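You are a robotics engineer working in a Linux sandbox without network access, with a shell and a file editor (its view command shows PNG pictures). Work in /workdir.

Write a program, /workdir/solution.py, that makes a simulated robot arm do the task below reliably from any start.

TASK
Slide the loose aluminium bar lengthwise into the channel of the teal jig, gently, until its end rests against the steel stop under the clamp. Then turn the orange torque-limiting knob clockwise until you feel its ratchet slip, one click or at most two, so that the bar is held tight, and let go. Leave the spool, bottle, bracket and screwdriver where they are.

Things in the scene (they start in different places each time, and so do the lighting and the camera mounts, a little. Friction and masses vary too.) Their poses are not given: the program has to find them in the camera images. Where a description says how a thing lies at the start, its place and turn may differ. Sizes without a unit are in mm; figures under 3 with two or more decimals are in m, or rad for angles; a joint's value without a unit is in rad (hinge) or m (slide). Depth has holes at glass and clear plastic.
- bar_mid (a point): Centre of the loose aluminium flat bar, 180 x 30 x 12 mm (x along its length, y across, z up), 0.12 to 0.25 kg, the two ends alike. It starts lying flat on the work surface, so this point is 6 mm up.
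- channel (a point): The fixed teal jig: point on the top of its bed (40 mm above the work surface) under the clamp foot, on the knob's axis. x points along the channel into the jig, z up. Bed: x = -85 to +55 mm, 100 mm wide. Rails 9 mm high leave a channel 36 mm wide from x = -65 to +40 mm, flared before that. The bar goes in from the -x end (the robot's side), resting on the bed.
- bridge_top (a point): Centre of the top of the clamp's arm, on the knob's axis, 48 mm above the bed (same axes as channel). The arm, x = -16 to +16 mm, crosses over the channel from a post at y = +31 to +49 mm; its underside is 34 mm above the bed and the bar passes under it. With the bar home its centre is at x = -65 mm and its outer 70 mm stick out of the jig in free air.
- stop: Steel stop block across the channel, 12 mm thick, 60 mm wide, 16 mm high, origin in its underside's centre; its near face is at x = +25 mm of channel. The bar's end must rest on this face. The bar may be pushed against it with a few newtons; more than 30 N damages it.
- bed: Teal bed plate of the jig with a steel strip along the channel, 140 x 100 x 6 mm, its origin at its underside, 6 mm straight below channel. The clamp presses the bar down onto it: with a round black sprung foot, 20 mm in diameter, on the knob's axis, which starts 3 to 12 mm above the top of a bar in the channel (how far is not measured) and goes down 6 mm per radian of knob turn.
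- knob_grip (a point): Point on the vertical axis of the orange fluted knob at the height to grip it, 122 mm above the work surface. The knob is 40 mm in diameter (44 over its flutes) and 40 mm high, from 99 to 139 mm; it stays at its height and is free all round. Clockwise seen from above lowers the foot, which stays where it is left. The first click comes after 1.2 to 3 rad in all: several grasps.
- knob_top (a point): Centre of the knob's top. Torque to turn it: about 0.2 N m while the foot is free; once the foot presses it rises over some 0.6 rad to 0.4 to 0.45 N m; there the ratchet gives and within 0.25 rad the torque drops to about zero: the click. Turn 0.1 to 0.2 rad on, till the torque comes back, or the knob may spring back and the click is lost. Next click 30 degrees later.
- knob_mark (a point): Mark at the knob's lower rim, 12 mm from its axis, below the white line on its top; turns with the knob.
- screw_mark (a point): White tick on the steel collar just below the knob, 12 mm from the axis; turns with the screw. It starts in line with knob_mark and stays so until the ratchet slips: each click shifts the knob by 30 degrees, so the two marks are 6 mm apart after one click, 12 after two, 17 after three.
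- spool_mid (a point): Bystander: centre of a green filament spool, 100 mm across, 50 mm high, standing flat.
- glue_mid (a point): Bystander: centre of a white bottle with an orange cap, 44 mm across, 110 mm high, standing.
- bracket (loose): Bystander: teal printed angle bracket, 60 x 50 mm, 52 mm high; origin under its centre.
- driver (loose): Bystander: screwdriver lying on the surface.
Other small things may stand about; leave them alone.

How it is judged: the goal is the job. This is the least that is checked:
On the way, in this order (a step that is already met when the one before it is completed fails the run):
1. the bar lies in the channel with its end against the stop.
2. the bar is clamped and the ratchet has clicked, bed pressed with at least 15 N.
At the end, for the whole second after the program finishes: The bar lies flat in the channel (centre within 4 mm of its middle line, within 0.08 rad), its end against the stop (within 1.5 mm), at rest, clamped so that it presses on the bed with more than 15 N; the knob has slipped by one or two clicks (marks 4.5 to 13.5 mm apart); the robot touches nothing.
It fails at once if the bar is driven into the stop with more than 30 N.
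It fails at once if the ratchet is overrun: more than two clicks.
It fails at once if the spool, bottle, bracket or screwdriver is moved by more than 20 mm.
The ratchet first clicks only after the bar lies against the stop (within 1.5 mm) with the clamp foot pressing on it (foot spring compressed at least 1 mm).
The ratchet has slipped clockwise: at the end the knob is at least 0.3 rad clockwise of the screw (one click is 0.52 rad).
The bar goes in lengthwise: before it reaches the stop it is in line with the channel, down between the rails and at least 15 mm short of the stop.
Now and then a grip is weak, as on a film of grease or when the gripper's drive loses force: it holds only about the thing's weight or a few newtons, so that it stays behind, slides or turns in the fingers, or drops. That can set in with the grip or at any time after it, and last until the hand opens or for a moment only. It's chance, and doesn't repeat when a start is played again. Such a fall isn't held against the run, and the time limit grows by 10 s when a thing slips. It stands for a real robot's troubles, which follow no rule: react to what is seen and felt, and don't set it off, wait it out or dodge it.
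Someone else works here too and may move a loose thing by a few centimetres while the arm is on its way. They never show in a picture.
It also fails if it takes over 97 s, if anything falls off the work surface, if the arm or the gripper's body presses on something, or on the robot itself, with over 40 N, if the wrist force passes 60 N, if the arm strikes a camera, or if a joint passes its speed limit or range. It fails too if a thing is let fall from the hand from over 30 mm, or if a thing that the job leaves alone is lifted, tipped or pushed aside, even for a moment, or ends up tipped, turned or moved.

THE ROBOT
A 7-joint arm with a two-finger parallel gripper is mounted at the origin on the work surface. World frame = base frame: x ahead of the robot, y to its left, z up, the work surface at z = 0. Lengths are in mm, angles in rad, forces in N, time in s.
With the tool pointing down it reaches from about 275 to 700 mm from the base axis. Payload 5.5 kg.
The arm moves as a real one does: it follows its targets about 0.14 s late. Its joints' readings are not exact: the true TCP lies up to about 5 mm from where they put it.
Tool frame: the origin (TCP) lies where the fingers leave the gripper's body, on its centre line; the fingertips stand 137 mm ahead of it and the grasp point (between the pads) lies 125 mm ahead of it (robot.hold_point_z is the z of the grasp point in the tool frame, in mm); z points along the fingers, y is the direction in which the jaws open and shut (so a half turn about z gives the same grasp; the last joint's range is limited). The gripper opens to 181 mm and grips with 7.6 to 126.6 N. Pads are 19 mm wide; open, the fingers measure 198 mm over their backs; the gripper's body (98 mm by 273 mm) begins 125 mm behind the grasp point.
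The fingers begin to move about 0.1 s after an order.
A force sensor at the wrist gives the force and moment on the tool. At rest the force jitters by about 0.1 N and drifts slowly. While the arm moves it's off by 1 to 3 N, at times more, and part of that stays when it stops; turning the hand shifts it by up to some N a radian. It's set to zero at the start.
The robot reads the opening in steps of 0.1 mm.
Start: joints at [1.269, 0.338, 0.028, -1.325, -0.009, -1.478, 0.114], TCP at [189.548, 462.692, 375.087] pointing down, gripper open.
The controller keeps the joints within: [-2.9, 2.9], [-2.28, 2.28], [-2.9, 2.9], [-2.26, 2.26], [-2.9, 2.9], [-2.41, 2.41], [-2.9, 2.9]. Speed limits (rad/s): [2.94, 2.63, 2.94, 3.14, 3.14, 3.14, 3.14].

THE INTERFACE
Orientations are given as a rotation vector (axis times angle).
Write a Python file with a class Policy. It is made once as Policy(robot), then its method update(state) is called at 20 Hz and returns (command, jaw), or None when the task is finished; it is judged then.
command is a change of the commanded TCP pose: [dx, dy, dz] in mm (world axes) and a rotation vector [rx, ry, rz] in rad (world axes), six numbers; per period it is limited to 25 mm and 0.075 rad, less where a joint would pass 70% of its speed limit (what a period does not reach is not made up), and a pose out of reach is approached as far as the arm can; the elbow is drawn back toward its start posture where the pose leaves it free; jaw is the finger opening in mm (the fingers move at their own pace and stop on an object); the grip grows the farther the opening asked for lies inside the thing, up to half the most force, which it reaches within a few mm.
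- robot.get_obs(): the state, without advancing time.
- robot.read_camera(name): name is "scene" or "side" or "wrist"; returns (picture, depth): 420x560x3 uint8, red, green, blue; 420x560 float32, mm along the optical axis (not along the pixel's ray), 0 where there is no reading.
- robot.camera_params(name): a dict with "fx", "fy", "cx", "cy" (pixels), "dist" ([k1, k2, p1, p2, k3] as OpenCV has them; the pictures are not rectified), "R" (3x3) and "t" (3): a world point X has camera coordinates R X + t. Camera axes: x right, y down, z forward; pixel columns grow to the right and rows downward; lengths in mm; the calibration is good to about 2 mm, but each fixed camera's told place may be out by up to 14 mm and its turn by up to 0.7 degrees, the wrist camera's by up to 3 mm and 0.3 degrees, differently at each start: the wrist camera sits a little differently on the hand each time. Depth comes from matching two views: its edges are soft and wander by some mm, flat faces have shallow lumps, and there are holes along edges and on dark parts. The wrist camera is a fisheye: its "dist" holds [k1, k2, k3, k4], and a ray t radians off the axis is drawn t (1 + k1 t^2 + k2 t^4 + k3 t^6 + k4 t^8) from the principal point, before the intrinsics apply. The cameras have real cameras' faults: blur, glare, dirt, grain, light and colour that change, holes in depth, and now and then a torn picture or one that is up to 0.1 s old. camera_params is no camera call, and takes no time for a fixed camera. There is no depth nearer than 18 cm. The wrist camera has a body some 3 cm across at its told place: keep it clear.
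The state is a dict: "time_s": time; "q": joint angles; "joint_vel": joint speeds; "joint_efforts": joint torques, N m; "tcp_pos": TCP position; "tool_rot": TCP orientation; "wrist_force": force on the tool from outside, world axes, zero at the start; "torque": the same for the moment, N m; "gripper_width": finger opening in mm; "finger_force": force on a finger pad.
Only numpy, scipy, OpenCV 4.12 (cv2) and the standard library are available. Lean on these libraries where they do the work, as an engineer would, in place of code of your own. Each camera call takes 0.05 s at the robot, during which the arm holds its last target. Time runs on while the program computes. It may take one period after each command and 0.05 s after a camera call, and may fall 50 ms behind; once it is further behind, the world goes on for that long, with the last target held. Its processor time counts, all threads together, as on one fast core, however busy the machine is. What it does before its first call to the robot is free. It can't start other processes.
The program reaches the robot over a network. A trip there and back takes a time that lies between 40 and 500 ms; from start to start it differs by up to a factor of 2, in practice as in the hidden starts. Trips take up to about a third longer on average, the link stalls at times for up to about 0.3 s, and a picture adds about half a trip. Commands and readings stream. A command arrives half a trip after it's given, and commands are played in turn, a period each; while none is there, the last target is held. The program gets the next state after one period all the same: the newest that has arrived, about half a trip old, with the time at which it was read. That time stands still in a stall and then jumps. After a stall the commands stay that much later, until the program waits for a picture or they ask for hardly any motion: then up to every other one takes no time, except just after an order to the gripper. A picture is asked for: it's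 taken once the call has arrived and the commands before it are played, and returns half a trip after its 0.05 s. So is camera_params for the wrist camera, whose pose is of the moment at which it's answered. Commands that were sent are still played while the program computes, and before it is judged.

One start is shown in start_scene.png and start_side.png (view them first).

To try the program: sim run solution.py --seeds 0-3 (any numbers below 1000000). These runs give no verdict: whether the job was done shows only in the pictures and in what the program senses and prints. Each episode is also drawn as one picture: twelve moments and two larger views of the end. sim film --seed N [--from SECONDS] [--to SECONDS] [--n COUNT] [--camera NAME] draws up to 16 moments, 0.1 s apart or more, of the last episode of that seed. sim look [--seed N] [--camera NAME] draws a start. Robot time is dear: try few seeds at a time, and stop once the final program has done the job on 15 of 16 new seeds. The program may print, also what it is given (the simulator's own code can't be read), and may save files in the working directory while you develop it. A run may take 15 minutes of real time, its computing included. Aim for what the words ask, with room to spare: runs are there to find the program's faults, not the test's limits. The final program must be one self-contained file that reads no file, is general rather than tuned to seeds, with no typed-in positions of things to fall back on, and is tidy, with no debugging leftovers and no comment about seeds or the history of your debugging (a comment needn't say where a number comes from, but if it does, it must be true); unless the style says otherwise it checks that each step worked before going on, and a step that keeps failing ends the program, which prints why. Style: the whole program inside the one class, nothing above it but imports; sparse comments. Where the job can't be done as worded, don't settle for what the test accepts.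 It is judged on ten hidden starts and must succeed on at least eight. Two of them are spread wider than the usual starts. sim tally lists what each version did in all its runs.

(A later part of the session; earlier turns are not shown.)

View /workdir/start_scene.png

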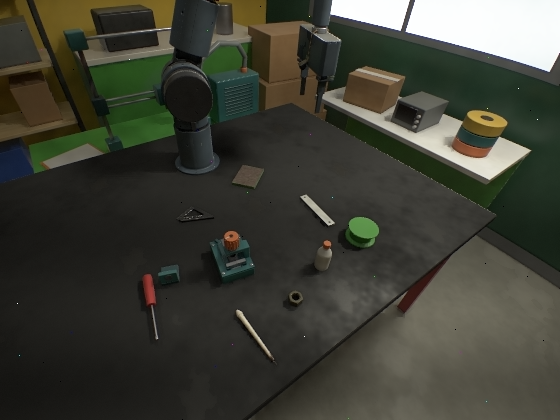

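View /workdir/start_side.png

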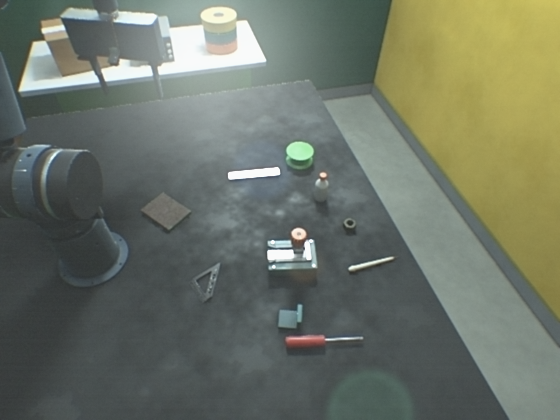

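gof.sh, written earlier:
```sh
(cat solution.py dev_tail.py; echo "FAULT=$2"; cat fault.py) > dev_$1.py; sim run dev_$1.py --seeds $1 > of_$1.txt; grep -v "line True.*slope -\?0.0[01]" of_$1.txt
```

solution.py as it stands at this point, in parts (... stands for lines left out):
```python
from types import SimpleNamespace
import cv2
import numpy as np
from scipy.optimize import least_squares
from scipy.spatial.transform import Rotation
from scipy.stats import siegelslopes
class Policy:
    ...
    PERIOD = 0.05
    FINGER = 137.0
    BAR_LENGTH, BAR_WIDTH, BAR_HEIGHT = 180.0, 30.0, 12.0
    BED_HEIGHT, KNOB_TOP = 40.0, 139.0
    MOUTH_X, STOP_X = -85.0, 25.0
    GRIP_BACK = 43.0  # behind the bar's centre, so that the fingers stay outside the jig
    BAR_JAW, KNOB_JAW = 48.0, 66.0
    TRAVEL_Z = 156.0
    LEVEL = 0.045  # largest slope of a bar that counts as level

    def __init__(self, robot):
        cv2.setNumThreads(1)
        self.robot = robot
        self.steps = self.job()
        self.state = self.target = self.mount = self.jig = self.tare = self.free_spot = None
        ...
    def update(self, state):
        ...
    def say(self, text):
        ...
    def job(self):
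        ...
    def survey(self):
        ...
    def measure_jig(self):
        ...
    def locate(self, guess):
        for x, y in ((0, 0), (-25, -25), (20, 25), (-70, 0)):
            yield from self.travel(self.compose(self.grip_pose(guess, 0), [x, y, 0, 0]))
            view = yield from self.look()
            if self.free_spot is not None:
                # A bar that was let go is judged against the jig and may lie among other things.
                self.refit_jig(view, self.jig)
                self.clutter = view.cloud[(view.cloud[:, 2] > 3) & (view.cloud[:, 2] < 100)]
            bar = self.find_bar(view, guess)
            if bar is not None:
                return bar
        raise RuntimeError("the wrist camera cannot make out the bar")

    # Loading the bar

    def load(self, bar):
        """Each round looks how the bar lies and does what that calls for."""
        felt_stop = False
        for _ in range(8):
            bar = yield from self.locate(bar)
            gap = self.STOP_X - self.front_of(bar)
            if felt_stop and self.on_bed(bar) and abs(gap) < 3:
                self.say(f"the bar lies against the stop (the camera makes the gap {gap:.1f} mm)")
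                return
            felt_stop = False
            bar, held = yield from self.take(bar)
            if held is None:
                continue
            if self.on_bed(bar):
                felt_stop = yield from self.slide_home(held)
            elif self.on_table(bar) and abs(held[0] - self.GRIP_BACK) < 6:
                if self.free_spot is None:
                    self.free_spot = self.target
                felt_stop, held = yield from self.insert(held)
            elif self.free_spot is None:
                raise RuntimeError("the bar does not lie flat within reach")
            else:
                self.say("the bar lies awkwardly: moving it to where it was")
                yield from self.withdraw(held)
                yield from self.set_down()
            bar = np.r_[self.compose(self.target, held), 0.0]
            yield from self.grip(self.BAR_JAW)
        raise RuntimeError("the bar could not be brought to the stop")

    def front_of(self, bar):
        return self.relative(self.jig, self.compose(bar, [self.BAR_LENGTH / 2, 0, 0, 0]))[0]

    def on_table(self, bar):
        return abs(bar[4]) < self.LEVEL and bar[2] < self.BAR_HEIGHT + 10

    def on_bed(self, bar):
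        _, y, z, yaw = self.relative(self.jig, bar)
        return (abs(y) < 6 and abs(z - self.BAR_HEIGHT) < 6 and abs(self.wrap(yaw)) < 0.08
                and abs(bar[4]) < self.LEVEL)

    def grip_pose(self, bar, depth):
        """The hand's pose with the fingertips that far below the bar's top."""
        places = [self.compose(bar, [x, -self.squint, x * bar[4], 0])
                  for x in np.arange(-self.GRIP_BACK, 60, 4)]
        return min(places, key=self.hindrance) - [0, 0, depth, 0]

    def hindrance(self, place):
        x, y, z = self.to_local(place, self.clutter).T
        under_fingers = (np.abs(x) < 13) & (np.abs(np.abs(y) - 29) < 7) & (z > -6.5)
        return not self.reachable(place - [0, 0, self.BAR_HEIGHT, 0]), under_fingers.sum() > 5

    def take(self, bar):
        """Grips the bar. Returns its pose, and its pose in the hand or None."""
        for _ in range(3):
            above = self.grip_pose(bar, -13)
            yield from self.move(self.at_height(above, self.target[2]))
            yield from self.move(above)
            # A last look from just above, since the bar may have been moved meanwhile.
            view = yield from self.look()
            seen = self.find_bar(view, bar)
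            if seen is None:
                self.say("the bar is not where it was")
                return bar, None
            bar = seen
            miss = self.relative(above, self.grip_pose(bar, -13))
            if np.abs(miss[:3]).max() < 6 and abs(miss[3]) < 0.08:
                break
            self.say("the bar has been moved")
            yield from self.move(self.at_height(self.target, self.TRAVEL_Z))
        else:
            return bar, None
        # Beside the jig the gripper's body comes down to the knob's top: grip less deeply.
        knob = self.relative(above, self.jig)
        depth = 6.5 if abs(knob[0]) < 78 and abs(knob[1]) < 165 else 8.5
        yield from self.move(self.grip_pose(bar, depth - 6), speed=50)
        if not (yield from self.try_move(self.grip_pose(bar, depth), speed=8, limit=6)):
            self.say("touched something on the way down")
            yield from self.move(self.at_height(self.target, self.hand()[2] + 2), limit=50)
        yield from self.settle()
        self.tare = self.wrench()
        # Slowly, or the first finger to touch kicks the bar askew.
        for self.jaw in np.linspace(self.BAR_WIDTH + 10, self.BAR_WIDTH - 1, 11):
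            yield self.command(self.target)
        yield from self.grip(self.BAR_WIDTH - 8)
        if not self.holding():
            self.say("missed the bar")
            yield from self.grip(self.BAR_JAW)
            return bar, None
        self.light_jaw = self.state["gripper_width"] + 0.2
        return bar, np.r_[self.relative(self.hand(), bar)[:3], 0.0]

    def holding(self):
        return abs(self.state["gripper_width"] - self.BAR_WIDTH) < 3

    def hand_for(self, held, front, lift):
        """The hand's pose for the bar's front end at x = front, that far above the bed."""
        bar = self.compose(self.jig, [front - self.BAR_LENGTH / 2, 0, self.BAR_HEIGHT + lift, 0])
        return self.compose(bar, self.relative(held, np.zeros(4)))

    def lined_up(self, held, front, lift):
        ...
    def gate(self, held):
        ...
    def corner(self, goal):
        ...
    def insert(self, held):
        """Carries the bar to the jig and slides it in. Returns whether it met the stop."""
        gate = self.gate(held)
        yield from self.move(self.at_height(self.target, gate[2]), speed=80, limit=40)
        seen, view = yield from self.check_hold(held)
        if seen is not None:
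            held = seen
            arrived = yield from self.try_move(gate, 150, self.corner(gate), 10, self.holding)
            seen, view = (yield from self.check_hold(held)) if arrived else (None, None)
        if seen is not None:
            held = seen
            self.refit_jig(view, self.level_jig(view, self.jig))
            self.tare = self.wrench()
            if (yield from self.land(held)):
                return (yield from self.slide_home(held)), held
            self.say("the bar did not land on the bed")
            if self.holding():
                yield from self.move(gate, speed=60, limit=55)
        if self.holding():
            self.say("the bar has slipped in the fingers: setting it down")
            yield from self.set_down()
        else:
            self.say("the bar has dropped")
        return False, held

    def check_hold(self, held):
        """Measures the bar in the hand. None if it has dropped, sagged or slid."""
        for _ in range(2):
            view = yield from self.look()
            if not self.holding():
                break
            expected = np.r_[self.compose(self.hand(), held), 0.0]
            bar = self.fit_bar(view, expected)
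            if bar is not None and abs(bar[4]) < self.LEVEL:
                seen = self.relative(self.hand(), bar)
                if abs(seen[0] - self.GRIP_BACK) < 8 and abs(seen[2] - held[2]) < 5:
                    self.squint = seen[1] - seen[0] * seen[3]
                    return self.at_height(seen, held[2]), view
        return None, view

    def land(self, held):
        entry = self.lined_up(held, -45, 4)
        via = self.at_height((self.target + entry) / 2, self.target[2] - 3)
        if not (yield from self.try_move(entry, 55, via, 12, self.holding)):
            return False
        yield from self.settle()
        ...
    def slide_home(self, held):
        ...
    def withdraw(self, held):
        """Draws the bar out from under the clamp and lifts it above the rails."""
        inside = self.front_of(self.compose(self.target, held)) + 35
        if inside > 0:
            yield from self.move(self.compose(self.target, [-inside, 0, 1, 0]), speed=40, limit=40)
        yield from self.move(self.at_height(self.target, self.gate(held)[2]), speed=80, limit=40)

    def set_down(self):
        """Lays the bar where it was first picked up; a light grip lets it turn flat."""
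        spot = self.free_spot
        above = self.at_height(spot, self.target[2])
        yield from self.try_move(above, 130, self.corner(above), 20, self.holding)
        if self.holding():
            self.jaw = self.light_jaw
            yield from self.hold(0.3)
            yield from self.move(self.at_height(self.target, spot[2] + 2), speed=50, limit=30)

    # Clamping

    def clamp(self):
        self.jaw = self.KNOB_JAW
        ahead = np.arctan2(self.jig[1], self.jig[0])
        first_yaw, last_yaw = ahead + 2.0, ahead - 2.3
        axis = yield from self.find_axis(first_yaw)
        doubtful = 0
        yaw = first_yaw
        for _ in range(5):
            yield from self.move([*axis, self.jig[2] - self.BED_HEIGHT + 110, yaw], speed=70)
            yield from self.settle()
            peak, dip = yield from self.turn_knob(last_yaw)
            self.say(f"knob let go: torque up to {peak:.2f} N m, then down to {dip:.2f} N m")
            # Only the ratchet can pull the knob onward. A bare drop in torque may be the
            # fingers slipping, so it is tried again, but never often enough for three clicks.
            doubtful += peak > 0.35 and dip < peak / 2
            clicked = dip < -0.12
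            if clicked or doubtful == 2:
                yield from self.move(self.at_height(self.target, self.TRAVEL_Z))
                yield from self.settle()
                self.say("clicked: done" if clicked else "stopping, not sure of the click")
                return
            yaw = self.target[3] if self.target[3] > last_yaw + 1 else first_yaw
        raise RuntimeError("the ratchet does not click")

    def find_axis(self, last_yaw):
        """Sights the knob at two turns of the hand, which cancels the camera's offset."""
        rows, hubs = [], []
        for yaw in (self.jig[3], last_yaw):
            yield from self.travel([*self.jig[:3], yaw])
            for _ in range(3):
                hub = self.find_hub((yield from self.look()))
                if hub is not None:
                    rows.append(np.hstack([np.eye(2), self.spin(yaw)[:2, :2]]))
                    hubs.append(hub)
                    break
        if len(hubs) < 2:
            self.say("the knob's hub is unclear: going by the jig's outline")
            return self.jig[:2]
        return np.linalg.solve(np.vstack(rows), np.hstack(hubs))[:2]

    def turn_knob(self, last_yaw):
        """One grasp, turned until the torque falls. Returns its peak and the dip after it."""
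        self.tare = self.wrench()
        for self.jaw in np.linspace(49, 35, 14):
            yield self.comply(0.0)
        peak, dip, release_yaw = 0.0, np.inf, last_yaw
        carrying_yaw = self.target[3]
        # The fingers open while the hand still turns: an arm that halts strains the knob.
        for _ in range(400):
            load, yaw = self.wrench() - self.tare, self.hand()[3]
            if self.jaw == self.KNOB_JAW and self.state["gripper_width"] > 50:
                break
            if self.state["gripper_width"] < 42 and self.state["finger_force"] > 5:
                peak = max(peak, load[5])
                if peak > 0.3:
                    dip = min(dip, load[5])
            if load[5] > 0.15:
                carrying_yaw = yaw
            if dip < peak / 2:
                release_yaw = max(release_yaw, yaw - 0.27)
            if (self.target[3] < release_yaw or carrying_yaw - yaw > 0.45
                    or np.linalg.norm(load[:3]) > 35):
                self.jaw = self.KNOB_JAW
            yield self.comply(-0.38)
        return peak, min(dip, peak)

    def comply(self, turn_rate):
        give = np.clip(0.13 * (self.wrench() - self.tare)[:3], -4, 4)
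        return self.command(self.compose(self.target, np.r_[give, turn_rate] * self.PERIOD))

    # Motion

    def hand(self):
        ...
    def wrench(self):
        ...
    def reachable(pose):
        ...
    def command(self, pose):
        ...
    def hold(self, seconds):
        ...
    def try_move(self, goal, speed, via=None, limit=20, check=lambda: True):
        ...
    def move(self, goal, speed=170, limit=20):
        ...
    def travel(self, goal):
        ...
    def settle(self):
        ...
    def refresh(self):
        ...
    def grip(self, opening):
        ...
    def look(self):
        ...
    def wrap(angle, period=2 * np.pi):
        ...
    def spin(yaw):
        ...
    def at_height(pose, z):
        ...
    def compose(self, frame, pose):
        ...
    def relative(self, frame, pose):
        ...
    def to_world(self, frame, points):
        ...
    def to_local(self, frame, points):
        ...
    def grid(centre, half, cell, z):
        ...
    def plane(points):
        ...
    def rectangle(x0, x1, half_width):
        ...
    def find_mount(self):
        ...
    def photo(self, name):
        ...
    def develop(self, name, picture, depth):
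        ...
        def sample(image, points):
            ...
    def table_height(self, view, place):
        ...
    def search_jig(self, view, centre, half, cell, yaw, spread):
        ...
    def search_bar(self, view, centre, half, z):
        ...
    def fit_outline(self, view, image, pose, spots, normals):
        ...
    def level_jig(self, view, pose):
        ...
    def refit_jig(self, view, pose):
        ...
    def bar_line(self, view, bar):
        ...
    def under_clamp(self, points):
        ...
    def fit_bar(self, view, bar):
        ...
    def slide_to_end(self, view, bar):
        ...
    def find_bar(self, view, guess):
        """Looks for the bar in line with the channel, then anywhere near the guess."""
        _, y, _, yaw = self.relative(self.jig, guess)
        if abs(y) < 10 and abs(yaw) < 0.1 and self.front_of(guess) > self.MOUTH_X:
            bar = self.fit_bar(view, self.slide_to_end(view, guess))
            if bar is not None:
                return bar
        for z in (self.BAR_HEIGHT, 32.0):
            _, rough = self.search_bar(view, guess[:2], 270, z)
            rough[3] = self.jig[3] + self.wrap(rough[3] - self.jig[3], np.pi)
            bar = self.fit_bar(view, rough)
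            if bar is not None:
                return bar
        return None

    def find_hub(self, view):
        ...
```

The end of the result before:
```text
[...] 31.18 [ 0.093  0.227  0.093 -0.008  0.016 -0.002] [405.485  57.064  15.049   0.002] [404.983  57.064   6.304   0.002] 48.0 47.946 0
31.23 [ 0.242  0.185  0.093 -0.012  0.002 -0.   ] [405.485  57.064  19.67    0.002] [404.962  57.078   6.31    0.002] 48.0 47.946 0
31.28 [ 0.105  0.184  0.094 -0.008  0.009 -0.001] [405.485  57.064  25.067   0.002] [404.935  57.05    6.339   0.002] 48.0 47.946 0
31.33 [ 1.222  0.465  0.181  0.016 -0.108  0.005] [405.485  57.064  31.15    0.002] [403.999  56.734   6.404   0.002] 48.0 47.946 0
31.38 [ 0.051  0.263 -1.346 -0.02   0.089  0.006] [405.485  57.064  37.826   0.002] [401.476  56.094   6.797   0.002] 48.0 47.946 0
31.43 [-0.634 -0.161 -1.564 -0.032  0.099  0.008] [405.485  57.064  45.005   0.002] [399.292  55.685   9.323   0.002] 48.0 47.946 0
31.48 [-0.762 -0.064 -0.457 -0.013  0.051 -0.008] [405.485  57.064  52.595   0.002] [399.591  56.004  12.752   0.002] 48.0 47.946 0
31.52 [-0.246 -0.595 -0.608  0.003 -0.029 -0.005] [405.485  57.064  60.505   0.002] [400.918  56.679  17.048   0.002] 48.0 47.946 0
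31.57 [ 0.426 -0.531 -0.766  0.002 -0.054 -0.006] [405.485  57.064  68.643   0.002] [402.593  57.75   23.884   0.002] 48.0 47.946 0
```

```bash
cd /workdir; python3 - <<'E'
s=open('/workdir/solution.py').read()
def rep(a,b,n=1):
    global s
    assert s.count(a)==n,(a,s.count(a))
    s=s.replace(a,b)
def between(a,b,new):
    global s
    i=s.index(a); j=s.index(b,i); s=s[:i]+new+s[j:]
rep("""            if self.free_spot is not None:
                # A bar that was let go is judged against the jig and may lie among other things.
                self.refit_jig(view, self.jig)
                self.clutter = view.cloud[(view.cloud[:, 2] > 3) & (view.cloud[:, 2] < 100)]
""","""            if self.in_line(guess):
                self.refit_jig(view, self.jig)
            if self.free_spot is not None:  # a bar that has fallen may lie among other things
                self.clutter = view.cloud[(view.cloud[:, 2] > 3) & (view.cloud[:, 2] < 100)]
""")
rep("""        _, y, _, yaw = self.relative(self.jig, guess)
        if abs(y) < 10 and abs(yaw) < 0.1 and self.front_of(guess) > self.MOUTH_X:
""","""        if self.in_line(guess):
""")
between("    def load(self","    def front_of",'''    def load(self, bar):
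        """Each round looks how the bar lies and does what that calls for."""
        felt_stop, held = False, None
        for _ in range(8):
            if held is None or not self.at_free_spot():
                bar = yield from self.locate(bar)
            gap = self.STOP_X - self.front_of(bar)
            if felt_stop and self.on_bed(bar) and abs(gap) < 3:
                self.say(f"the bar lies against the stop (the camera makes the gap {gap:.1f} mm)")
                return
            felt_stop = False
            bar, held = yield from self.take(bar)
            if held is None:
                continue
            if self.on_bed(bar):
                felt_stop = yield from self.slide_home(held)
            elif self.on_table(bar) and abs(held[0] - self.GRIP_BACK) < 6:
                if self.free_spot is None:
                    self.free_spot = self.at_height(self.target, bar[2])
                felt_stop, held = yield from self.insert(held)
            elif self.free_spot is None:
                raise RuntimeError("the bar does not lie flat within reach")
            else:
                self.say("the bar lies awkwardly: moving it to where it was")
                yield from self.withdraw(held)
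                yield from self.set_down(held[2] - held[0] * bar[4] - 3)
            bar = np.r_[self.compose(self.target, held), 0.0]
            if self.at_free_spot():
                bar[2], self.clutter = self.free_spot[2], self.clutter[:0]
            yield from self.grip(self.BAR_JAW)
        raise RuntimeError("the bar could not be brought to the stop")

    def at_free_spot(self):
        return self.free_spot is not None and np.hypot(*(self.target - self.free_spot)[:2]) < 3

''')
between("    def on_bed(self","    def grip_pose",'''    def in_line(self, bar):
        _, y, _, yaw = self.relative(self.jig, bar)
        return abs(y) < 8 and abs(yaw) < 0.1 and self.front_of(bar) > self.MOUTH_X

    def on_bed(self, bar):
        rise = bar[2] - self.jig[2] - self.BAR_HEIGHT
        return self.in_line(bar) and abs(rise) < 6 and abs(bar[4]) < self.LEVEL

''')
between("    def hindrance(self","    def take(self",'''    def hindrance(self, place):
        """What speaks against gripping there, the worst first."""
        x, y, _, _ = self.relative(self.jig, place)
        over_jig = self.MOUTH_X - 12 < x < 70 and abs(y) < 80
        x, y, z = self.to_local(place, self.clutter).T
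        under_fingers = (np.abs(x) < 22) & (np.abs(np.abs(y) - 31) < 9) & (z > -6.5)
        reachable = self.reachable(place - [0, 0, self.BAR_HEIGHT, 0])
        return over_jig, not reachable, under_fingers.sum() > 5

''')
rep("""            yield from self.move(self.at_height(above, self.target[2]))
            yield from self.move(above)
""","""            if self.target[2] > above[2]:
                yield from self.move(self.at_height(above, self.target[2]))
            yield from self.move(above)
""")
rep("""            self.say("the bar has been moved")
            yield from self.move(self.at_height(self.target, self.TRAVEL_Z))
""","""            self.say("the bar lies a little elsewhere")
            if np.hypot(*miss[:2]) > 20:
                yield from self.move(self.at_height(self.target, self.TRAVEL_Z))
""")
between("        # Slowly, or the first","    def hand_for",'''        for _ in range(2):
            # Slowly, or the first finger to touch kicks the bar askew.
            for self.jaw in np.linspace(self.BAR_WIDTH + 10, self.BAR_WIDTH - 1, 11):
                yield self.command(self.target)
            yield from self.grip(self.BAR_WIDTH - 8)
            if self.firm():
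                self.light_jaw = self.state["gripper_width"] + 0.3
                return bar, np.r_[self.relative(self.hand(), bar)[:3], 0.0]
            self.say("no firm grip on the bar")
            yield from self.grip(self.BAR_JAW)
        return bar, None

    def holding(self):
        return abs(self.state["gripper_width"] - self.BAR_WIDTH) < 3

    def firm(self):
        return self.holding() and self.state["finger_force"] > 35

''')
rep("self.try_move(gate, 150, self.corner(gate), 10, self.holding)","self.try_move(gate, 200, self.corner(gate), 10, self.firm)")
rep("""            self.say("the bar has slipped in the fingers: setting it down")
            yield from self.set_down()
""","""            self.say("the grip has slipped: setting the bar down")
            yield from self.set_down()
""")
rep("""            if not self.holding():
                break
            expected""","""            if not self.firm():
                break
            expected""")
between("    def set_down(self","    # Clamping",'''    def set_down(self, depth=1.0):
        """Lays the bar where it was first picked up; a light grip lets it turn flat.

        The fingers must reach at least depth below the bar's top, or it is pressed on the table.
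        """
        above = self.at_height(self.free_spot, self.target[2])
        yield from self.try_move(above, 190, self.corner(above), 20, self.holding)
        if self.holding():
            self.jaw = self.light_jaw
            lowest = self.at_height(self.target, self.free_spot[2] - depth)
            yield from self.move(lowest, speed=60, limit=30)
            yield from self.hold(0.15)

''')
between("    def clamp(self","    def find_axis",'''    def clamp(self):
        self.jaw = self.KNOB_JAW
        ahead = np.arctan2(self.jig[1], self.jig[0])
        first_yaw, last_yaw = ahead + 2.0, ahead - 2.3
        axis = yield from self.find_axis(first_yaw)
        start = [*axis, self.jig[2] - self.BED_HEIGHT + 110, first_yaw]
        doubtful = 0
        for grasp in range(5):
            afresh = grasp == 0 or self.target[3] < last_yaw + 1
            if afresh:
                yield from self.move(start, speed=70)
                yield from self.settle()
                self.tare = self.wrench()
            for self.jaw in np.linspace(49, 35, 14):
                yield self.comply(0.0 if afresh else self.TURN_RATE)
            peak, dip, last = yield from self.turn_knob(last_yaw)
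            self.say(f"knob let go: torque up to {peak:.2f}, down to {dip:.2f}, then {last:.2f} N m")
            # Only the ratchet can pull the knob onward. A mere drop in torque may be the
            # fingers slipping, so it is tried again, but never often enough for three clicks.
            clicked = dip < -0.12
            doubtful += peak > 0.35 and (dip < 0 or dip < peak / 2 < last)
            if clicked or doubtful == 2:
                yield from self.move(self.at_height(self.target, self.TRAVEL_Z))
                yield from self.settle()
                self.say("clicked: done" if clicked else "stopping, not sure of the click")
                return
        raise RuntimeError("the ratchet does not click")

''')
between("    def turn_knob(self","    def comply",'''    def turn_knob(self, last_yaw):
        """Turns until the torque falls. Returns its peak, the dip after that, its last value.

        The fingers open while the hand still turns: an arm that halts strains the knob.
        """
        peak, dip, last = 0.0, np.inf, 0.0
        release_yaw, carrying_yaw = last_yaw, self.target[3]
        while self.target[3] > release_yaw - 0.5:
            load, yaw = self.wrench() - self.tare, self.hand()[3]
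            if self.jaw == self.KNOB_JAW and self.state["gripper_width"] > 50:
                break
            if self.state["gripper_width"] < 42 and self.state["finger_force"] > 5:
                last = load[5]
                peak = max(peak, last)
                if peak > 0.3:
                    dip = min(dip, last)
            if load[5] > 0.15:
                carrying_yaw = min(carrying_yaw, yaw)
            if dip < peak / 2:
                release_yaw = max(release_yaw, yaw - 0.27)
            if (self.target[3] < release_yaw or carrying_yaw - yaw > 0.45
                    or np.linalg.norm(load[:3]) > 45):
                self.jaw = self.KNOB_JAW
            yield self.comply(self.TURN_RATE)
        return peak, min(dip, peak), last

''')
rep("while self.target[3] > release_yaw - 0.5:","while self.target[3] > last_yaw - 0.4:")
rep("    LEVEL = 0.045","    TURN_RATE = -0.38\n    LEVEL = 0.045")
open('/workdir/solution.py','w').write(s)
E
sh gof.sh 10 "('carry',19,2,30.4)" > a1 & sh gof.sh 14 "('carry',20,400,29.85)" > a2 & sh gof.sh 16 "('land',22,8,34)" > a3 & sh gof.sh 13 "('knob',0,5,41)" > a4; wait; cat a1 a2 a3 a4 | grep -v "  hub\|1.0, 1.0\]$"
```

```text
seed 10: ran (66.53 s, 1.38 s of it while the program computed)
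  peaks (forces smoothed over 0.04 s; joint_speed as a share of its limit): {'wrist_N': 16.28, 'joint_speed': 0.37}
  printed:
      5.4 s  jig at (593, -196, 43), turned -0.22
     15.5 s  >>> FAULT ('carry', 19, 2, 30.4)
     16.5 s  the bar has dropped
     24.1 s  the bar lies awkwardly: moving it to where it was
     36.9 s        fit jig [591.66, -194.7, 39.8, -0.21] [0.82, 1.0, 0.5, 0.8]
     40.7 s        land [0.16, 0.28, 0.65, -0.0] held [44.883, 3.048, 8.526, 0.002]
     48.8 s  the bar is stopped -0.5 mm before its expected place
     51.0 s        fit bar [526.53, -180.29, 51.8, -0.21] [1.0, 1.0, 1.0, 0.0]
     51.0 s  the bar lies against the stop (the camera makes the gap 1.1 mm)
     64.1 s  knob let go: torque up to 0.46, down to -0.23, then 0.39 N m
     65.2 s  clicked: done
    data/r_220005812.pkl
seed 10 drawn, picture: /workdir/pics/film_42_10.png
1 run
seed 14: ran (57.98 s, 1.38 s of it while the program computed)
  peaks (forces smoothed over 0.04 s; joint_speed as a share of its limit): {'wrist_N': 13.96, 'joint_speed': 0.37}
  printed:
      4.9 s  jig at (565, -75, 42), turned 0.17
     15.1 s  >>> FAULT ('carry', 20, 400, 29.85)
     16.1 s  the grip has slipped: setting the bar down
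     29.2 s        fit jig [565.34, -74.94, 41.85, 0.18] [0.82, 1.0, 0.8, 0.6]
     33.6 s        land [0.28, 0.2, -0.5, -0.0] held [42.981, 0.31, 8.045, 0.0]
     41.1 s  the bar is stopped 0.3 mm before its expected place
     43.3 s        fit jig [564.16, -74.87, 41.85, 0.17] [1.0, 1.0, 0.8, 1.0]
     43.3 s        fit bar [499.82, -85.86, 53.85, 0.18] [1.0, 1.0, 1.0, 0.0]
     43.3 s  the bar lies against the stop (the camera makes the gap 0.3 mm)
     55.5 s  knob let go: torque up to 0.46, down to -0.23, then 0.38 N m
     56.6 s  clicked: done
    data/r_219995670.pkl
seed 14 drawn, picture: /workdir/pics/film_41_14.png
1 run
seed 16: ran (72.14 s, 1.42 s of it while the program computed)
  peaks (forces smoothed over 0.04 s; joint_speed as a share of its limit): {'wrist_N': 13.01, 'joint_speed': 0.37}; upsets: ['bar was moved 20 mm at 3.5 s']
  printed:
      4.5 s  jig at (544, -27, 44), turned -0.11
     16.8 s        fit jig [543.49, -27.37, 42.47, -0.11] [0.91, 1.0, 1.0, 0.6]
     17.9 s  >>> FAULT ('land', 22, 8, 34)
     19.0 s        land [-3.94, 1.25, 7.48, -0.0] held [44.397, 0.44, 8.24, -0.01]
     19.0 s  the bar did not land on the bed
     19.0 s  the bar has dropped
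     21.3 s        fit jig [542.7, -27.5, 42.47, -0.11] [1.0, 1.0, 0.9, 0.8]
     21.3 s        line True dz -21.1 slope 0.268
     21.3 s        line True dz -0.0 slope 0.268
     21.3 s        fit bar [396.1, -10.66, 38.21, -0.11] [1.0, 1.0, 1.0, 0.8]
     23.1 s        line True dz -0.3 slope 0.272
     23.1 s        line True dz 0.2 slope 0.268
     26.2 s  the bar lies awkwardly: moving it to where it was
     40.3 s        fit jig [543.56, -27.05, 42.52, -0.11] [0.82, 1.0, 0.8, 0.7]
     44.3 s        land [0.17, 0.27, 0.24, -0.0] held [44.64, 0.802, 8.484, -0.006]
     52.9 s  the bar is stopped -1.1 mm before its expected place
     55.2 s        fit bar [478.33, -19.36, 54.52, -0.11] [1.0, 1.0, 1.0, 0.0]
     55.2 s  the bar lies against the stop (the camera makes the gap 0.3 mm)
     69.7 s  knob let go: torque up to 0.43, down to -0.24, then 0.36 N m
     70.8 s  clicked: done
    data/r_220012295.pkl
seed 16 drawn, picture: /workdir/pics/film_40_16.png
1 run
seed 13: ran (50.18 s, 1.32 s of it while the program computed)
  peaks (forces smoothed over 0.04 s; joint_speed as a share of its limit): {'wrist_N': 8.91, 'joint_speed': 0.37}; upsets: ['bar was moved 32 mm at 3.1 s']
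  printed:
      5.2 s  jig at (606, -185, 45), turned -0.16
     18.6 s        fit jig [603.46, -184.25, 43.31, -0.16] [0.82, 1.0, 0.6, 0.5]
     22.9 s        land [0.46, 0.27, 0.14, -0.0] held [43.439, -0.428, 8.09, -0.001]
     31.7 s  the bar is stopped -1.3 mm before its expected place
     33.9 s        fit bar [539.76, -175.18, 55.31, -0.14] [1.0, 1.0, 1.0, 0.0]
     33.9 s  the bar lies against the stop (the camera makes the gap -0.2 mm)
     43.8 s  >>> FAULT ('knob', 0, 5, 41)
     44.9 s  knob let go: torque up to 0.37, down to -0.04, then 0.35 N m
     47.6 s  knob let go: torque up to 0.43, down to -0.24, then 0.37 N m
     48.7 s  clicked: done
    data/r_219986714.pkl
seed 13 drawn, picture: /workdir/pics/film_39_13.png
1 run
```

```bash
cd /workdir; cat > edge.py <<'E'

Dev=Policy
class Policy(Dev):
    def lined_up(s,held,front,lift):
        return s.hand_for(held,max(front,NEAR),lift)
E
for k in "17 -60" "18 -30"; do set -- $k; (sed 's/else 8.5/else 6.5/' solution.py; cat dev_tail.py; echo NEAR=$2; cat edge.py) > dev_$1.py; sim run dev_$1.py --seeds $1 > e$1 & done; wait; cat e17 e18; sed -n 1,400p solution.py
```

```text
seed 17: ran (45.69 s, 1.4 s of it while the program computed)
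  peaks (forces smoothed over 0.04 s; joint_speed as a share of its limit): {'wrist_N': 11.9, 'joint_speed': 0.37}
  printed:
      5.3 s        fit jig [585.84, -140.52, 45.49, -0.1] [1.0, 1.0, 1.0, 1.0]
      5.3 s  jig at (586, -141, 45), turned -0.10
      8.1 s        line True dz 4.1 slope -0.008
      8.1 s        fit bar [449.69, 276.02, 16.08, 0.44] [1.0, 1.0, 1.0, 1.0]
     10.2 s        line True dz 4.1 slope -0.002
     10.2 s        fit bar [450.11, 276.06, 16.19, 0.44] [1.0, 1.0, 1.0, 1.0]
     15.1 s        line True dz -1.1 slope -0.024
     15.1 s        fit bar [450.9, 277.7, 72.75, 0.43] [0.82, 0.86, 1.0, 1.0]
     18.5 s        line True dz -1.1 slope -0.027
     18.5 s        fit bar [437.47, -124.15, 71.76, -0.11] [0.89, 1.0, 1.0, 1.0]
     18.5 s        fit jig [584.46, -140.87, 43.4, -0.1] [0.91, 1.0, 1.0, 0.4]
     21.4 s        land [0.15, 0.26, 0.52, -0.0] held [44.006, 0.866, 6.602, -0.01]
     29.7 s  the bar is stopped -0.7 mm before its expected place
     31.9 s        fit jig [583.94, -140.93, 43.4, -0.1] [1.0, 1.0, 0.7, 1.0]
     31.9 s        line True dz 0.2 slope -0.008
     31.9 s        line True dz 0.0 slope -0.007
     31.9 s        fit bar [519.13, -133.58, 55.4, -0.09] [1.0, 1.0, 1.0, 0.0]
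     31.9 s  the bar lies against the stop (the camera makes the gap 0.2 mm)
     33.4 s        hub [ 584.6947524  -140.68482621]
     36.2 s        hub [ 581.6947524  -139.93482621]
     43.2 s  knob let go: torque up to 0.46, down to -0.22, then 0.42 N m
     44.4 s  clicked: done
    data/r_220084345.pkl
seed 17 drawn, picture: /workdir/pics/film_43_17.png
1 run
seed 18: ran (42.38 s, 1.23 s of it while the program computed)
  peaks (forces smoothed over 0.04 s; joint_speed as a share of its limit): {'wrist_N': 10.38, 'joint_speed': 0.37}; upsets: ['bar was moved 35 mm at 6.2 s']
  printed:
      4.8 s        fit jig [544.23, -126.04, 45.38, -0.26] [1.0, 1.0, 1.0, 1.0]
      4.8 s  jig at (544, -126, 45), turned -0.26
      7.2 s        line True dz 4.7 slope -0.001
      7.2 s        fit bar [546.24, 278.01, 16.44, 0.24] [1.0, 1.0, 1.0, 1.0]
      9.5 s        line True dz 4.3 slope -0.005
      9.5 s        fit bar [547.04, 278.3, 16.25, 0.24] [1.0, 1.0, 1.0, 1.0]
     14.2 s        line True dz -0.7 slope -0.020
     14.2 s        fit bar [547.45, 278.63, 73.08, 0.23] [0.86, 0.89, 1.0, 1.0]
     17.7 s        line True dz -0.7 slope -0.019
     17.7 s        fit bar [427.65, -93.87, 73.08, -0.26] [1.0, 1.0, 1.0, 0.0]
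     17.7 s        fit jig [544.0, -124.92, 43.59, -0.25] [1.0, 1.0, 1.0, 0.7]
     20.7 s        land [15.16, 0.25, -0.43, -0.0] held [42.113, 0.123, 6.09, -0.003]
     26.7 s  the bar is stopped 1.4 mm before its expected place
     28.8 s        fit jig [542.84, -126.1, 43.59, -0.26] [1.0, 1.0, 1.0, 0.8]
     28.8 s        line True dz 0.5 slope 0.000
     28.8 s        line True dz 0.0 slope 0.000
     28.8 s        fit bar [478.48, -108.08, 55.59, -0.26] [1.0, 1.0, 1.0, 0.0]
     28.8 s  the bar lies against the stop (the camera makes the gap 1.8 mm)
     30.2 s        hub [ 543.58907387 -125.85483538]
     33.3 s        hub [ 545.58907387 -129.60483538]
     40.1 s  knob let go: torque up to 0.44, down to -0.24, then 0.39 N m
     41.1 s  clicked: done
    data/r_220085299.pkl
seed 18 drawn, picture: /workdir/pics/film_44_18.png
1 run
from types import SimpleNamespace

import cv2
import numpy as np
from scipy.optimize import least_squares
from scipy.spatial.transform import Rotation
from scipy.stats import siegelslopes


class Policy:
    """Slides the bar into the jig and clamps it. Units: mm, rad, N, N m, s.

    A pose is [x, y, z, yaw]. The hand always points down and its pose is that of the point
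    between the fingertips. The jig's pose is that of "channel". The bar's is the centre of
    its top, followed by its slope; its front is the end that goes into the jig.
    """

    PERIOD = 0.05
    FINGER = 137.0
    BAR_LENGTH, BAR_WIDTH, BAR_HEIGHT = 180.0, 30.0, 12.0
    BED_HEIGHT, KNOB_TOP = 40.0, 139.0
    MOUTH_X, STOP_X = -85.0, 25.0
    GRIP_BACK = 43.0  # behind the bar's centre, so that the fingers stay outside the jig
    BAR_JAW, KNOB_JAW = 48.0, 66.0
    TRAVEL_Z = 156.0
    TURN_RATE = -0.38
    LEVEL = 0.045  # largest slope of a bar that counts as level

    def __init__(self, robot):
        cv2.setNumThreads(1)
        self.robot = robot
        self.steps = self.job()
        self.state = self.target = self.mount = self.jig = self.tare = self.free_spot = None
        self.jaw = self.BAR_JAW
        self.light_jaw = self.BAR_WIDTH
        self.squint = 0.0  # how far left of the jaws' middle the camera shows a gripped bar
        self.clutter = np.zeros((0, 3))
        self.rays = {}

    def update(self, state):
        self.state = state
        try:
            return next(self.steps, None)
        except RuntimeError as error:
            self.say(f"giving up: {error}")
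            return None

    def say(self, text):
        print(f"{self.state['time_s']:5.1f} s  {text}")

    def job(self):
        self.target = self.hand()
        self.mount = self.find_mount()
        self.jig, bar = self.survey()
        yield from self.measure_jig()
        yield from self.load(bar)
        yield from self.clamp()

    # Finding the jig and the bar

    def survey(self):
        centre = np.array([520.0, 0.0])  # of the work area
        for _ in range(3):
            views = [self.photo(name) for name in ("scene", "side")]
            match, jig = max((self.search_jig(v, centre, 450, 5.0, 0.0, 1.2) for v in views),
                             key=lambda found: found[0])
            contrast, bar = max((self.search_bar(v, centre, 510, self.BAR_HEIGHT) for v in views),
                                key=lambda found: found[0])
            if match > 0.35 and contrast > 0.12:
                return jig, bar
        raise RuntimeError("the fixed cameras do not show the jig and the bar")

    def measure_jig(self):
        for x, y in ((-115, 0), (-100, -20), (-130, 20)):
            yield from self.travel(self.compose(self.jig, [x, y, 0, 0]))
            view = yield from self.look()
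            _, rough = self.search_jig(view, self.jig[:2], 160, 2.5, self.jig[3], 0.2)
            if self.refit_jig(view, self.level_jig(view, rough)):
                self.say("jig at ({:.0f}, {:.0f}, {:.0f}), turned {:.2f}".format(*self.jig))
                return
        raise RuntimeError("the wrist camera cannot make out the jig")

    def locate(self, guess):
        for x, y in ((0, 0), (-25, -25), (20, 25), (-70, 0)):
            yield from self.travel(self.compose(self.grip_pose(guess, 0), [x, y, 0, 0]))
            view = yield from self.look()
            if self.in_line(guess):
                self.refit_jig(view, self.jig)
            if self.free_spot is not None:  # a bar that has fallen may lie among other things
                self.clutter = view.cloud[(view.cloud[:, 2] > 3) & (view.cloud[:, 2] < 100)]
            bar = self.find_bar(view, guess)
            if bar is not None:
                return bar
        raise RuntimeError("the wrist camera cannot make out the bar")

    # Loading the bar

    def load(self, bar):
        """Each round looks how the bar lies and does what that calls for."""
        felt_stop, held = False, None
        for _ in range(8):
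            if held is None or not self.at_free_spot():
                bar = yield from self.locate(bar)
            gap = self.STOP_X - self.front_of(bar)
            if felt_stop and self.on_bed(bar) and abs(gap) < 3:
                self.say(f"the bar lies against the stop (the camera makes the gap {gap:.1f} mm)")
                return
            felt_stop = False
            bar, held = yield from self.take(bar)
            if held is None:
                continue
            if self.on_bed(bar):
                felt_stop = yield from self.slide_home(held)
            elif self.on_table(bar) and abs(held[0] - self.GRIP_BACK) < 6:
                if self.free_spot is None:
                    self.free_spot = self.at_height(self.target, bar[2])
                felt_stop, held = yield from self.insert(held)
            elif self.free_spot is None:
                raise RuntimeError("the bar does not lie flat within reach")
            else:
                self.say("the bar lies awkwardly: moving it to where it was")
                yield from self.withdraw(held)
                yield from self.set_down(held[2] - held[0] * bar[4] - 3)
            bar = np.r_[self.compose(self.target, held), 0.0]
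            if self.at_free_spot():
                bar[2], self.clutter = self.free_spot[2], self.clutter[:0]
            yield from self.grip(self.BAR_JAW)
        raise RuntimeError("the bar could not be brought to the stop")

    def at_free_spot(self):
        return self.free_spot is not None and np.hypot(*(self.target - self.free_spot)[:2]) < 3

    def front_of(self, bar):
        return self.relative(self.jig, self.compose(bar, [self.BAR_LENGTH / 2, 0, 0, 0]))[0]

    def on_table(self, bar):
        return abs(bar[4]) < self.LEVEL and bar[2] < self.BAR_HEIGHT + 10

    def in_line(self, bar):
        _, y, _, yaw = self.relative(self.jig, bar)
        return abs(y) < 8 and abs(yaw) < 0.1 and self.front_of(bar) > self.MOUTH_X

    def on_bed(self, bar):
        rise = bar[2] - self.jig[2] - self.BAR_HEIGHT
        return self.in_line(bar) and abs(rise) < 6 and abs(bar[4]) < self.LEVEL

    def grip_pose(self, bar, depth):
        """The hand's pose with the fingertips that far below the bar's top."""
        places = [self.compose(bar, [x, -self.squint, x * bar[4], 0])
                  for x in np.arange(-self.GRIP_BACK, 60, 4)]
        return min(places, key=self.hindrance) - [0, 0, depth, 0]

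    def hindrance(self, place):
        """What speaks against gripping there, the worst first."""
        x, y, _, _ = self.relative(self.jig, place)
        over_jig = self.MOUTH_X - 12 < x < 70 and abs(y) < 80
        x, y, z = self.to_local(place, self.clutter).T
        under_fingers = (np.abs(x) < 22) & (np.abs(np.abs(y) - 31) < 9) & (z > -6.5)
        reachable = self.reachable(place - [0, 0, self.BAR_HEIGHT, 0])
        return over_jig, not reachable, under_fingers.sum() > 5

    def take(self, bar):
        """Grips the bar. Returns its pose, and its pose in the hand or None."""
        for _ in range(3):
            above = self.grip_pose(bar, -13)
            if self.target[2] > above[2]:
                yield from self.move(self.at_height(above, self.target[2]))
            yield from self.move(above)
            # A last look from just above, since the bar may have been moved meanwhile.
            view = yield from self.look()
            seen = self.find_bar(view, bar)
            if seen is None:
                self.say("the bar is not where it was")
                return bar, None
            bar = seen
            miss = self.relative(above, self.grip_pose(bar, -13))
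            if np.abs(miss[:3]).max() < 6 and abs(miss[3]) < 0.08:
                break
            self.say("the bar lies a little elsewhere")
            if np.hypot(*miss[:2]) > 20:
                yield from self.move(self.at_height(self.target, self.TRAVEL_Z))
        else:
            return bar, None
        # Beside the jig the gripper's body comes down to the knob's top: grip less deeply.
        knob = self.relative(above, self.jig)
        depth = 6.5 if abs(knob[0]) < 78 and abs(knob[1]) < 165 else 8.5
        yield from self.move(self.grip_pose(bar, depth - 6), speed=50)
        if not (yield from self.try_move(self.grip_pose(bar, depth), speed=8, limit=6)):
            self.say("touched something on the way down")
            yield from self.move(self.at_height(self.target, self.hand()[2] + 2), limit=50)
        yield from self.settle()
        self.tare = self.wrench()
        for _ in range(2):
            # Slowly, or the first finger to touch kicks the bar askew.
            for self.jaw in np.linspace(self.BAR_WIDTH + 10, self.BAR_WIDTH - 1, 11):
                yield self.command(self.target)
            yield from self.grip(self.BAR_WIDTH - 8)
            if self.firm():
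                self.light_jaw = self.state["gripper_width"] + 0.3
                return bar, np.r_[self.relative(self.hand(), bar)[:3], 0.0]
            self.say("no firm grip on the bar")
            yield from self.grip(self.BAR_JAW)
        return bar, None

    def holding(self):
        return abs(self.state["gripper_width"] - self.BAR_WIDTH) < 3

    def firm(self):
        return self.holding() and self.state["finger_force"] > 35

    def hand_for(self, held, front, lift):
        """The hand's pose for the bar's front end at x = front, that far above the bed."""
        bar = self.compose(self.jig, [front - self.BAR_LENGTH / 2, 0, self.BAR_HEIGHT + lift, 0])
        return self.compose(bar, self.relative(held, np.zeros(4)))

    def lined_up(self, held, front, lift):
        """Like hand_for, but farther in where the arm cannot come so near its base."""
        while front < -25 and not self.reachable(self.hand_for(held, front, lift)):
            front += 2
        return self.hand_for(held, front, lift)

    def gate(self, held):
        return self.lined_up(held, self.MOUTH_X - 15, 16)

    def corner(self, goal):
        """A way point that keeps the bar clear of the jig between its side and its mouth."""
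        back, ahead = sorted((self.relative(self.jig, p) for p in (self.target, goal)),
                             key=lambda p: p[0])
        if abs(ahead[1]) > 30:
            return self.compose(self.jig, [back[0], ahead[1], back[2], 0])
        return None

    def insert(self, held):
        """Carries the bar to the jig and slides it in. Returns whether it met the stop."""
        gate = self.gate(held)
        yield from self.move(self.at_height(self.target, gate[2]), speed=80, limit=40)
        seen, view = yield from self.check_hold(held)
        if seen is not None:
            held = seen
            arrived = yield from self.try_move(gate, 200, self.corner(gate), 10, self.firm)
            seen, view = (yield from self.check_hold(held)) if arrived else (None, None)
        if seen is not None:
            held = seen
            self.refit_jig(view, self.level_jig(view, self.jig))
            self.tare = self.wrench()
            if (yield from self.land(held)):
                return (yield from self.slide_home(held)), held
            self.say("the bar did not land on the bed")
            if self.holding():
                yield from self.move(gate, speed=60, limit=55)
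        if self.holding():
            self.say("the grip has slipped: setting the bar down")
            yield from self.set_down()
        else:
            self.say("the bar has dropped")
        return False, held

    def check_hold(self, held):
        """Measures the bar in the hand. None if it has dropped, sagged or slid."""
        for _ in range(2):
            view = yield from self.look()
            if not self.firm():
                break
            expected = np.r_[self.compose(self.hand(), held), 0.0]
            bar = self.fit_bar(view, expected)
            if bar is not None and abs(bar[4]) < self.LEVEL:
                seen = self.relative(self.hand(), bar)
                if abs(seen[0] - self.GRIP_BACK) < 8 and abs(seen[2] - held[2]) < 5:
                    self.squint = seen[1] - seen[0] * seen[3]
                    return self.at_height(seen, held[2]), view
        return None, view

    def land(self, held):
        entry = self.lined_up(held, -45, 4)
        via = self.at_height((self.target + entry) / 2, self.target[2] - 3)
        if not (yield from self.try_move(entry, 55, via, 12, self.holding)):
            return False
        yield from self.settle()
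        while (self.wrench() - self.tare)[2] < 1.2:
            if self.target[2] < entry[2] - 9 or not self.holding():
                return False
            yield self.command(self.target - [0, 0, 2.5 * self.PERIOD, 0])
        return True

    def slide_home(self, held):
        """Slides the bar along the bed, held so lightly that it gives before any harm is done."""
        yield from self.grip(self.light_jaw)
        home = self.hand_for(held, self.STOP_X, 0)
        way = self.relative(home, self.target)
        while way[0] < 6 and self.holding():
            load = self.wrench() - self.tare
            short = -self.relative(home, self.hand())[0]
            if load[0] < -4.5:
                yield self.command(self.compose(self.target, [-0.3, 0, 0, 0]))
                yield from self.hold(0.1)
                self.say(f"the bar is stopped {short:.1f} mm before its expected place")
                if short > 15:
                    yield from self.grip(self.BAR_WIDTH - 8)
                    yield from self.move(self.lined_up(held, -45, 4), speed=30, limit=55)
                    yield from self.withdraw(held)
                    yield from self.set_down()
                return short < 5
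            speed = np.interp(-way[0], [2.5, 6, 18], [1.5, 5, 20])
            give = np.clip([0.15 * load[1], 0.25 * (load[2] - 1.5)], -1.0, 2.5)
            way[:3] += np.r_[speed, give] * self.PERIOD
            way[1:3] = np.clip(way[1:3], -4, 4)
            yield self.command(self.compose(home, way))
        self.say("the bar stayed behind")
        return False

    def withdraw(self, held):
        """Draws the bar out from under the clamp and lifts it above the rails."""
        inside = self.front_of(self.compose(self.target, held)) + 35
        if inside > 0:
            yield from self.move(self.compose(self.target, [-inside, 0, 1, 0]), speed=40, limit=40)
        yield from self.move(self.at_height(self.target, self.gate(held)[2]), speed=80, limit=40)

    def set_down(self, depth=1.0):
        """Lays the bar where it was first picked up; a light grip lets it turn flat.

        The fingers must reach at least depth below the bar's top, or it is pressed on the table.
        """
        above = self.at_height(self.free_spot, self.target[2])
        yield from self.try_move(above, 190, self.corner(above), 20, self.holding)
        if self.holding():
            self.jaw = self.light_jaw
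            lowest = self.at_height(self.target, self.free_spot[2] - depth)
            yield from self.move(lowest, speed=60, limit=30)
            yield from self.hold(0.15)

    # Clamping

    def clamp(self):
        self.jaw = self.KNOB_JAW
        ahead = np.arctan2(self.jig[1], self.jig[0])
        first_yaw, last_yaw = ahead + 2.0, ahead - 2.3
        axis = yield from self.find_axis(first_yaw)
        start = [*axis, self.jig[2] - self.BED_HEIGHT + 110, first_yaw]
        doubtful = 0
        for grasp in range(5):
            afresh = grasp == 0 or self.target[3] < last_yaw + 1
            if afresh:
                yield from self.move(start, speed=70)
                yield from self.settle()
                self.tare = self.wrench()
            for self.jaw in np.linspace(49, 35, 14):
                yield self.comply(0.0 if afresh else self.TURN_RATE)
            peak, dip, last = yield from self.turn_knob(last_yaw)
            self.say(f"knob let go: torque up to {peak:.2f}, down to {dip:.2f}, then {last:.2f} N m")
            # Only the ratchet can pull the knob onward. A mere drop in torque may be the
            # fingers slipping, so it is tried again, but never often enough for three clicks.
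            clicked = dip < -0.12
            doubtful += peak > 0.35 and (dip < 0 or dip < peak / 2 < last)
            if clicked or doubtful == 2:
                yield from self.move(self.at_height(self.target, self.TRAVEL_Z))
                yield from self.settle()
                self.say("clicked: done" if clicked else "stopping, not sure of the click")
                return
        raise RuntimeError("the ratchet does not click")

    def find_axis(self, last_yaw):
        """Sights the knob at two turns of the hand, which cancels the camera's offset."""
        rows, hubs = [], []
        for yaw in (self.jig[3], last_yaw):
            yield from self.travel([*self.jig[:3], yaw])
            for _ in range(3):
                hub = self.find_hub((yield from self.look()))
                if hub is not None:
                    rows.append(np.hstack([np.eye(2), self.spin(yaw)[:2, :2]]))
                    hubs.append(hub)
                    break
        if len(hubs) < 2:
            self.say("the knob's hub is unclear: going by the jig's outline")
            return self.jig[:2]
        return np.linalg.solve(np.vstack(rows), np.hstack(hubs))[:2]

    def turn_knob(self, last_yaw):
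        """Turns until the torque falls. Returns its peak, the dip after that, its last value.

        The fingers open while the hand still turns: an arm that halts strains the knob.
        """
        peak, dip, last = 0.0, np.inf, 0.0
        release_yaw, carrying_yaw = last_yaw, self.target[3]
        while self.target[3] > last_yaw - 0.4:
            load, yaw = self.wrench() - self.tare, self.hand()[3]
            if self.jaw == self.KNOB_JAW and self.state["gripper_width"] > 50:
                break
            if self.state["gripper_width"] < 42 and self.state["finger_force"] > 5:
                last = load[5]
                peak = max(peak, last)
                if peak > 0.3:
                    dip = min(dip, last)
            if load[5] > 0.15:
                carrying_yaw = min(carrying_yaw, yaw)
            if dip < peak / 2:
                release_yaw = max(release_yaw, yaw - 0.27)
            if (self.target[3] < release_yaw or carrying_yaw - yaw > 0.45
                    or np.linalg.norm(load[:3]) > 45):
                self.jaw = self.KNOB_JAW
            yield self.comply(self.TURN_RATE)
```

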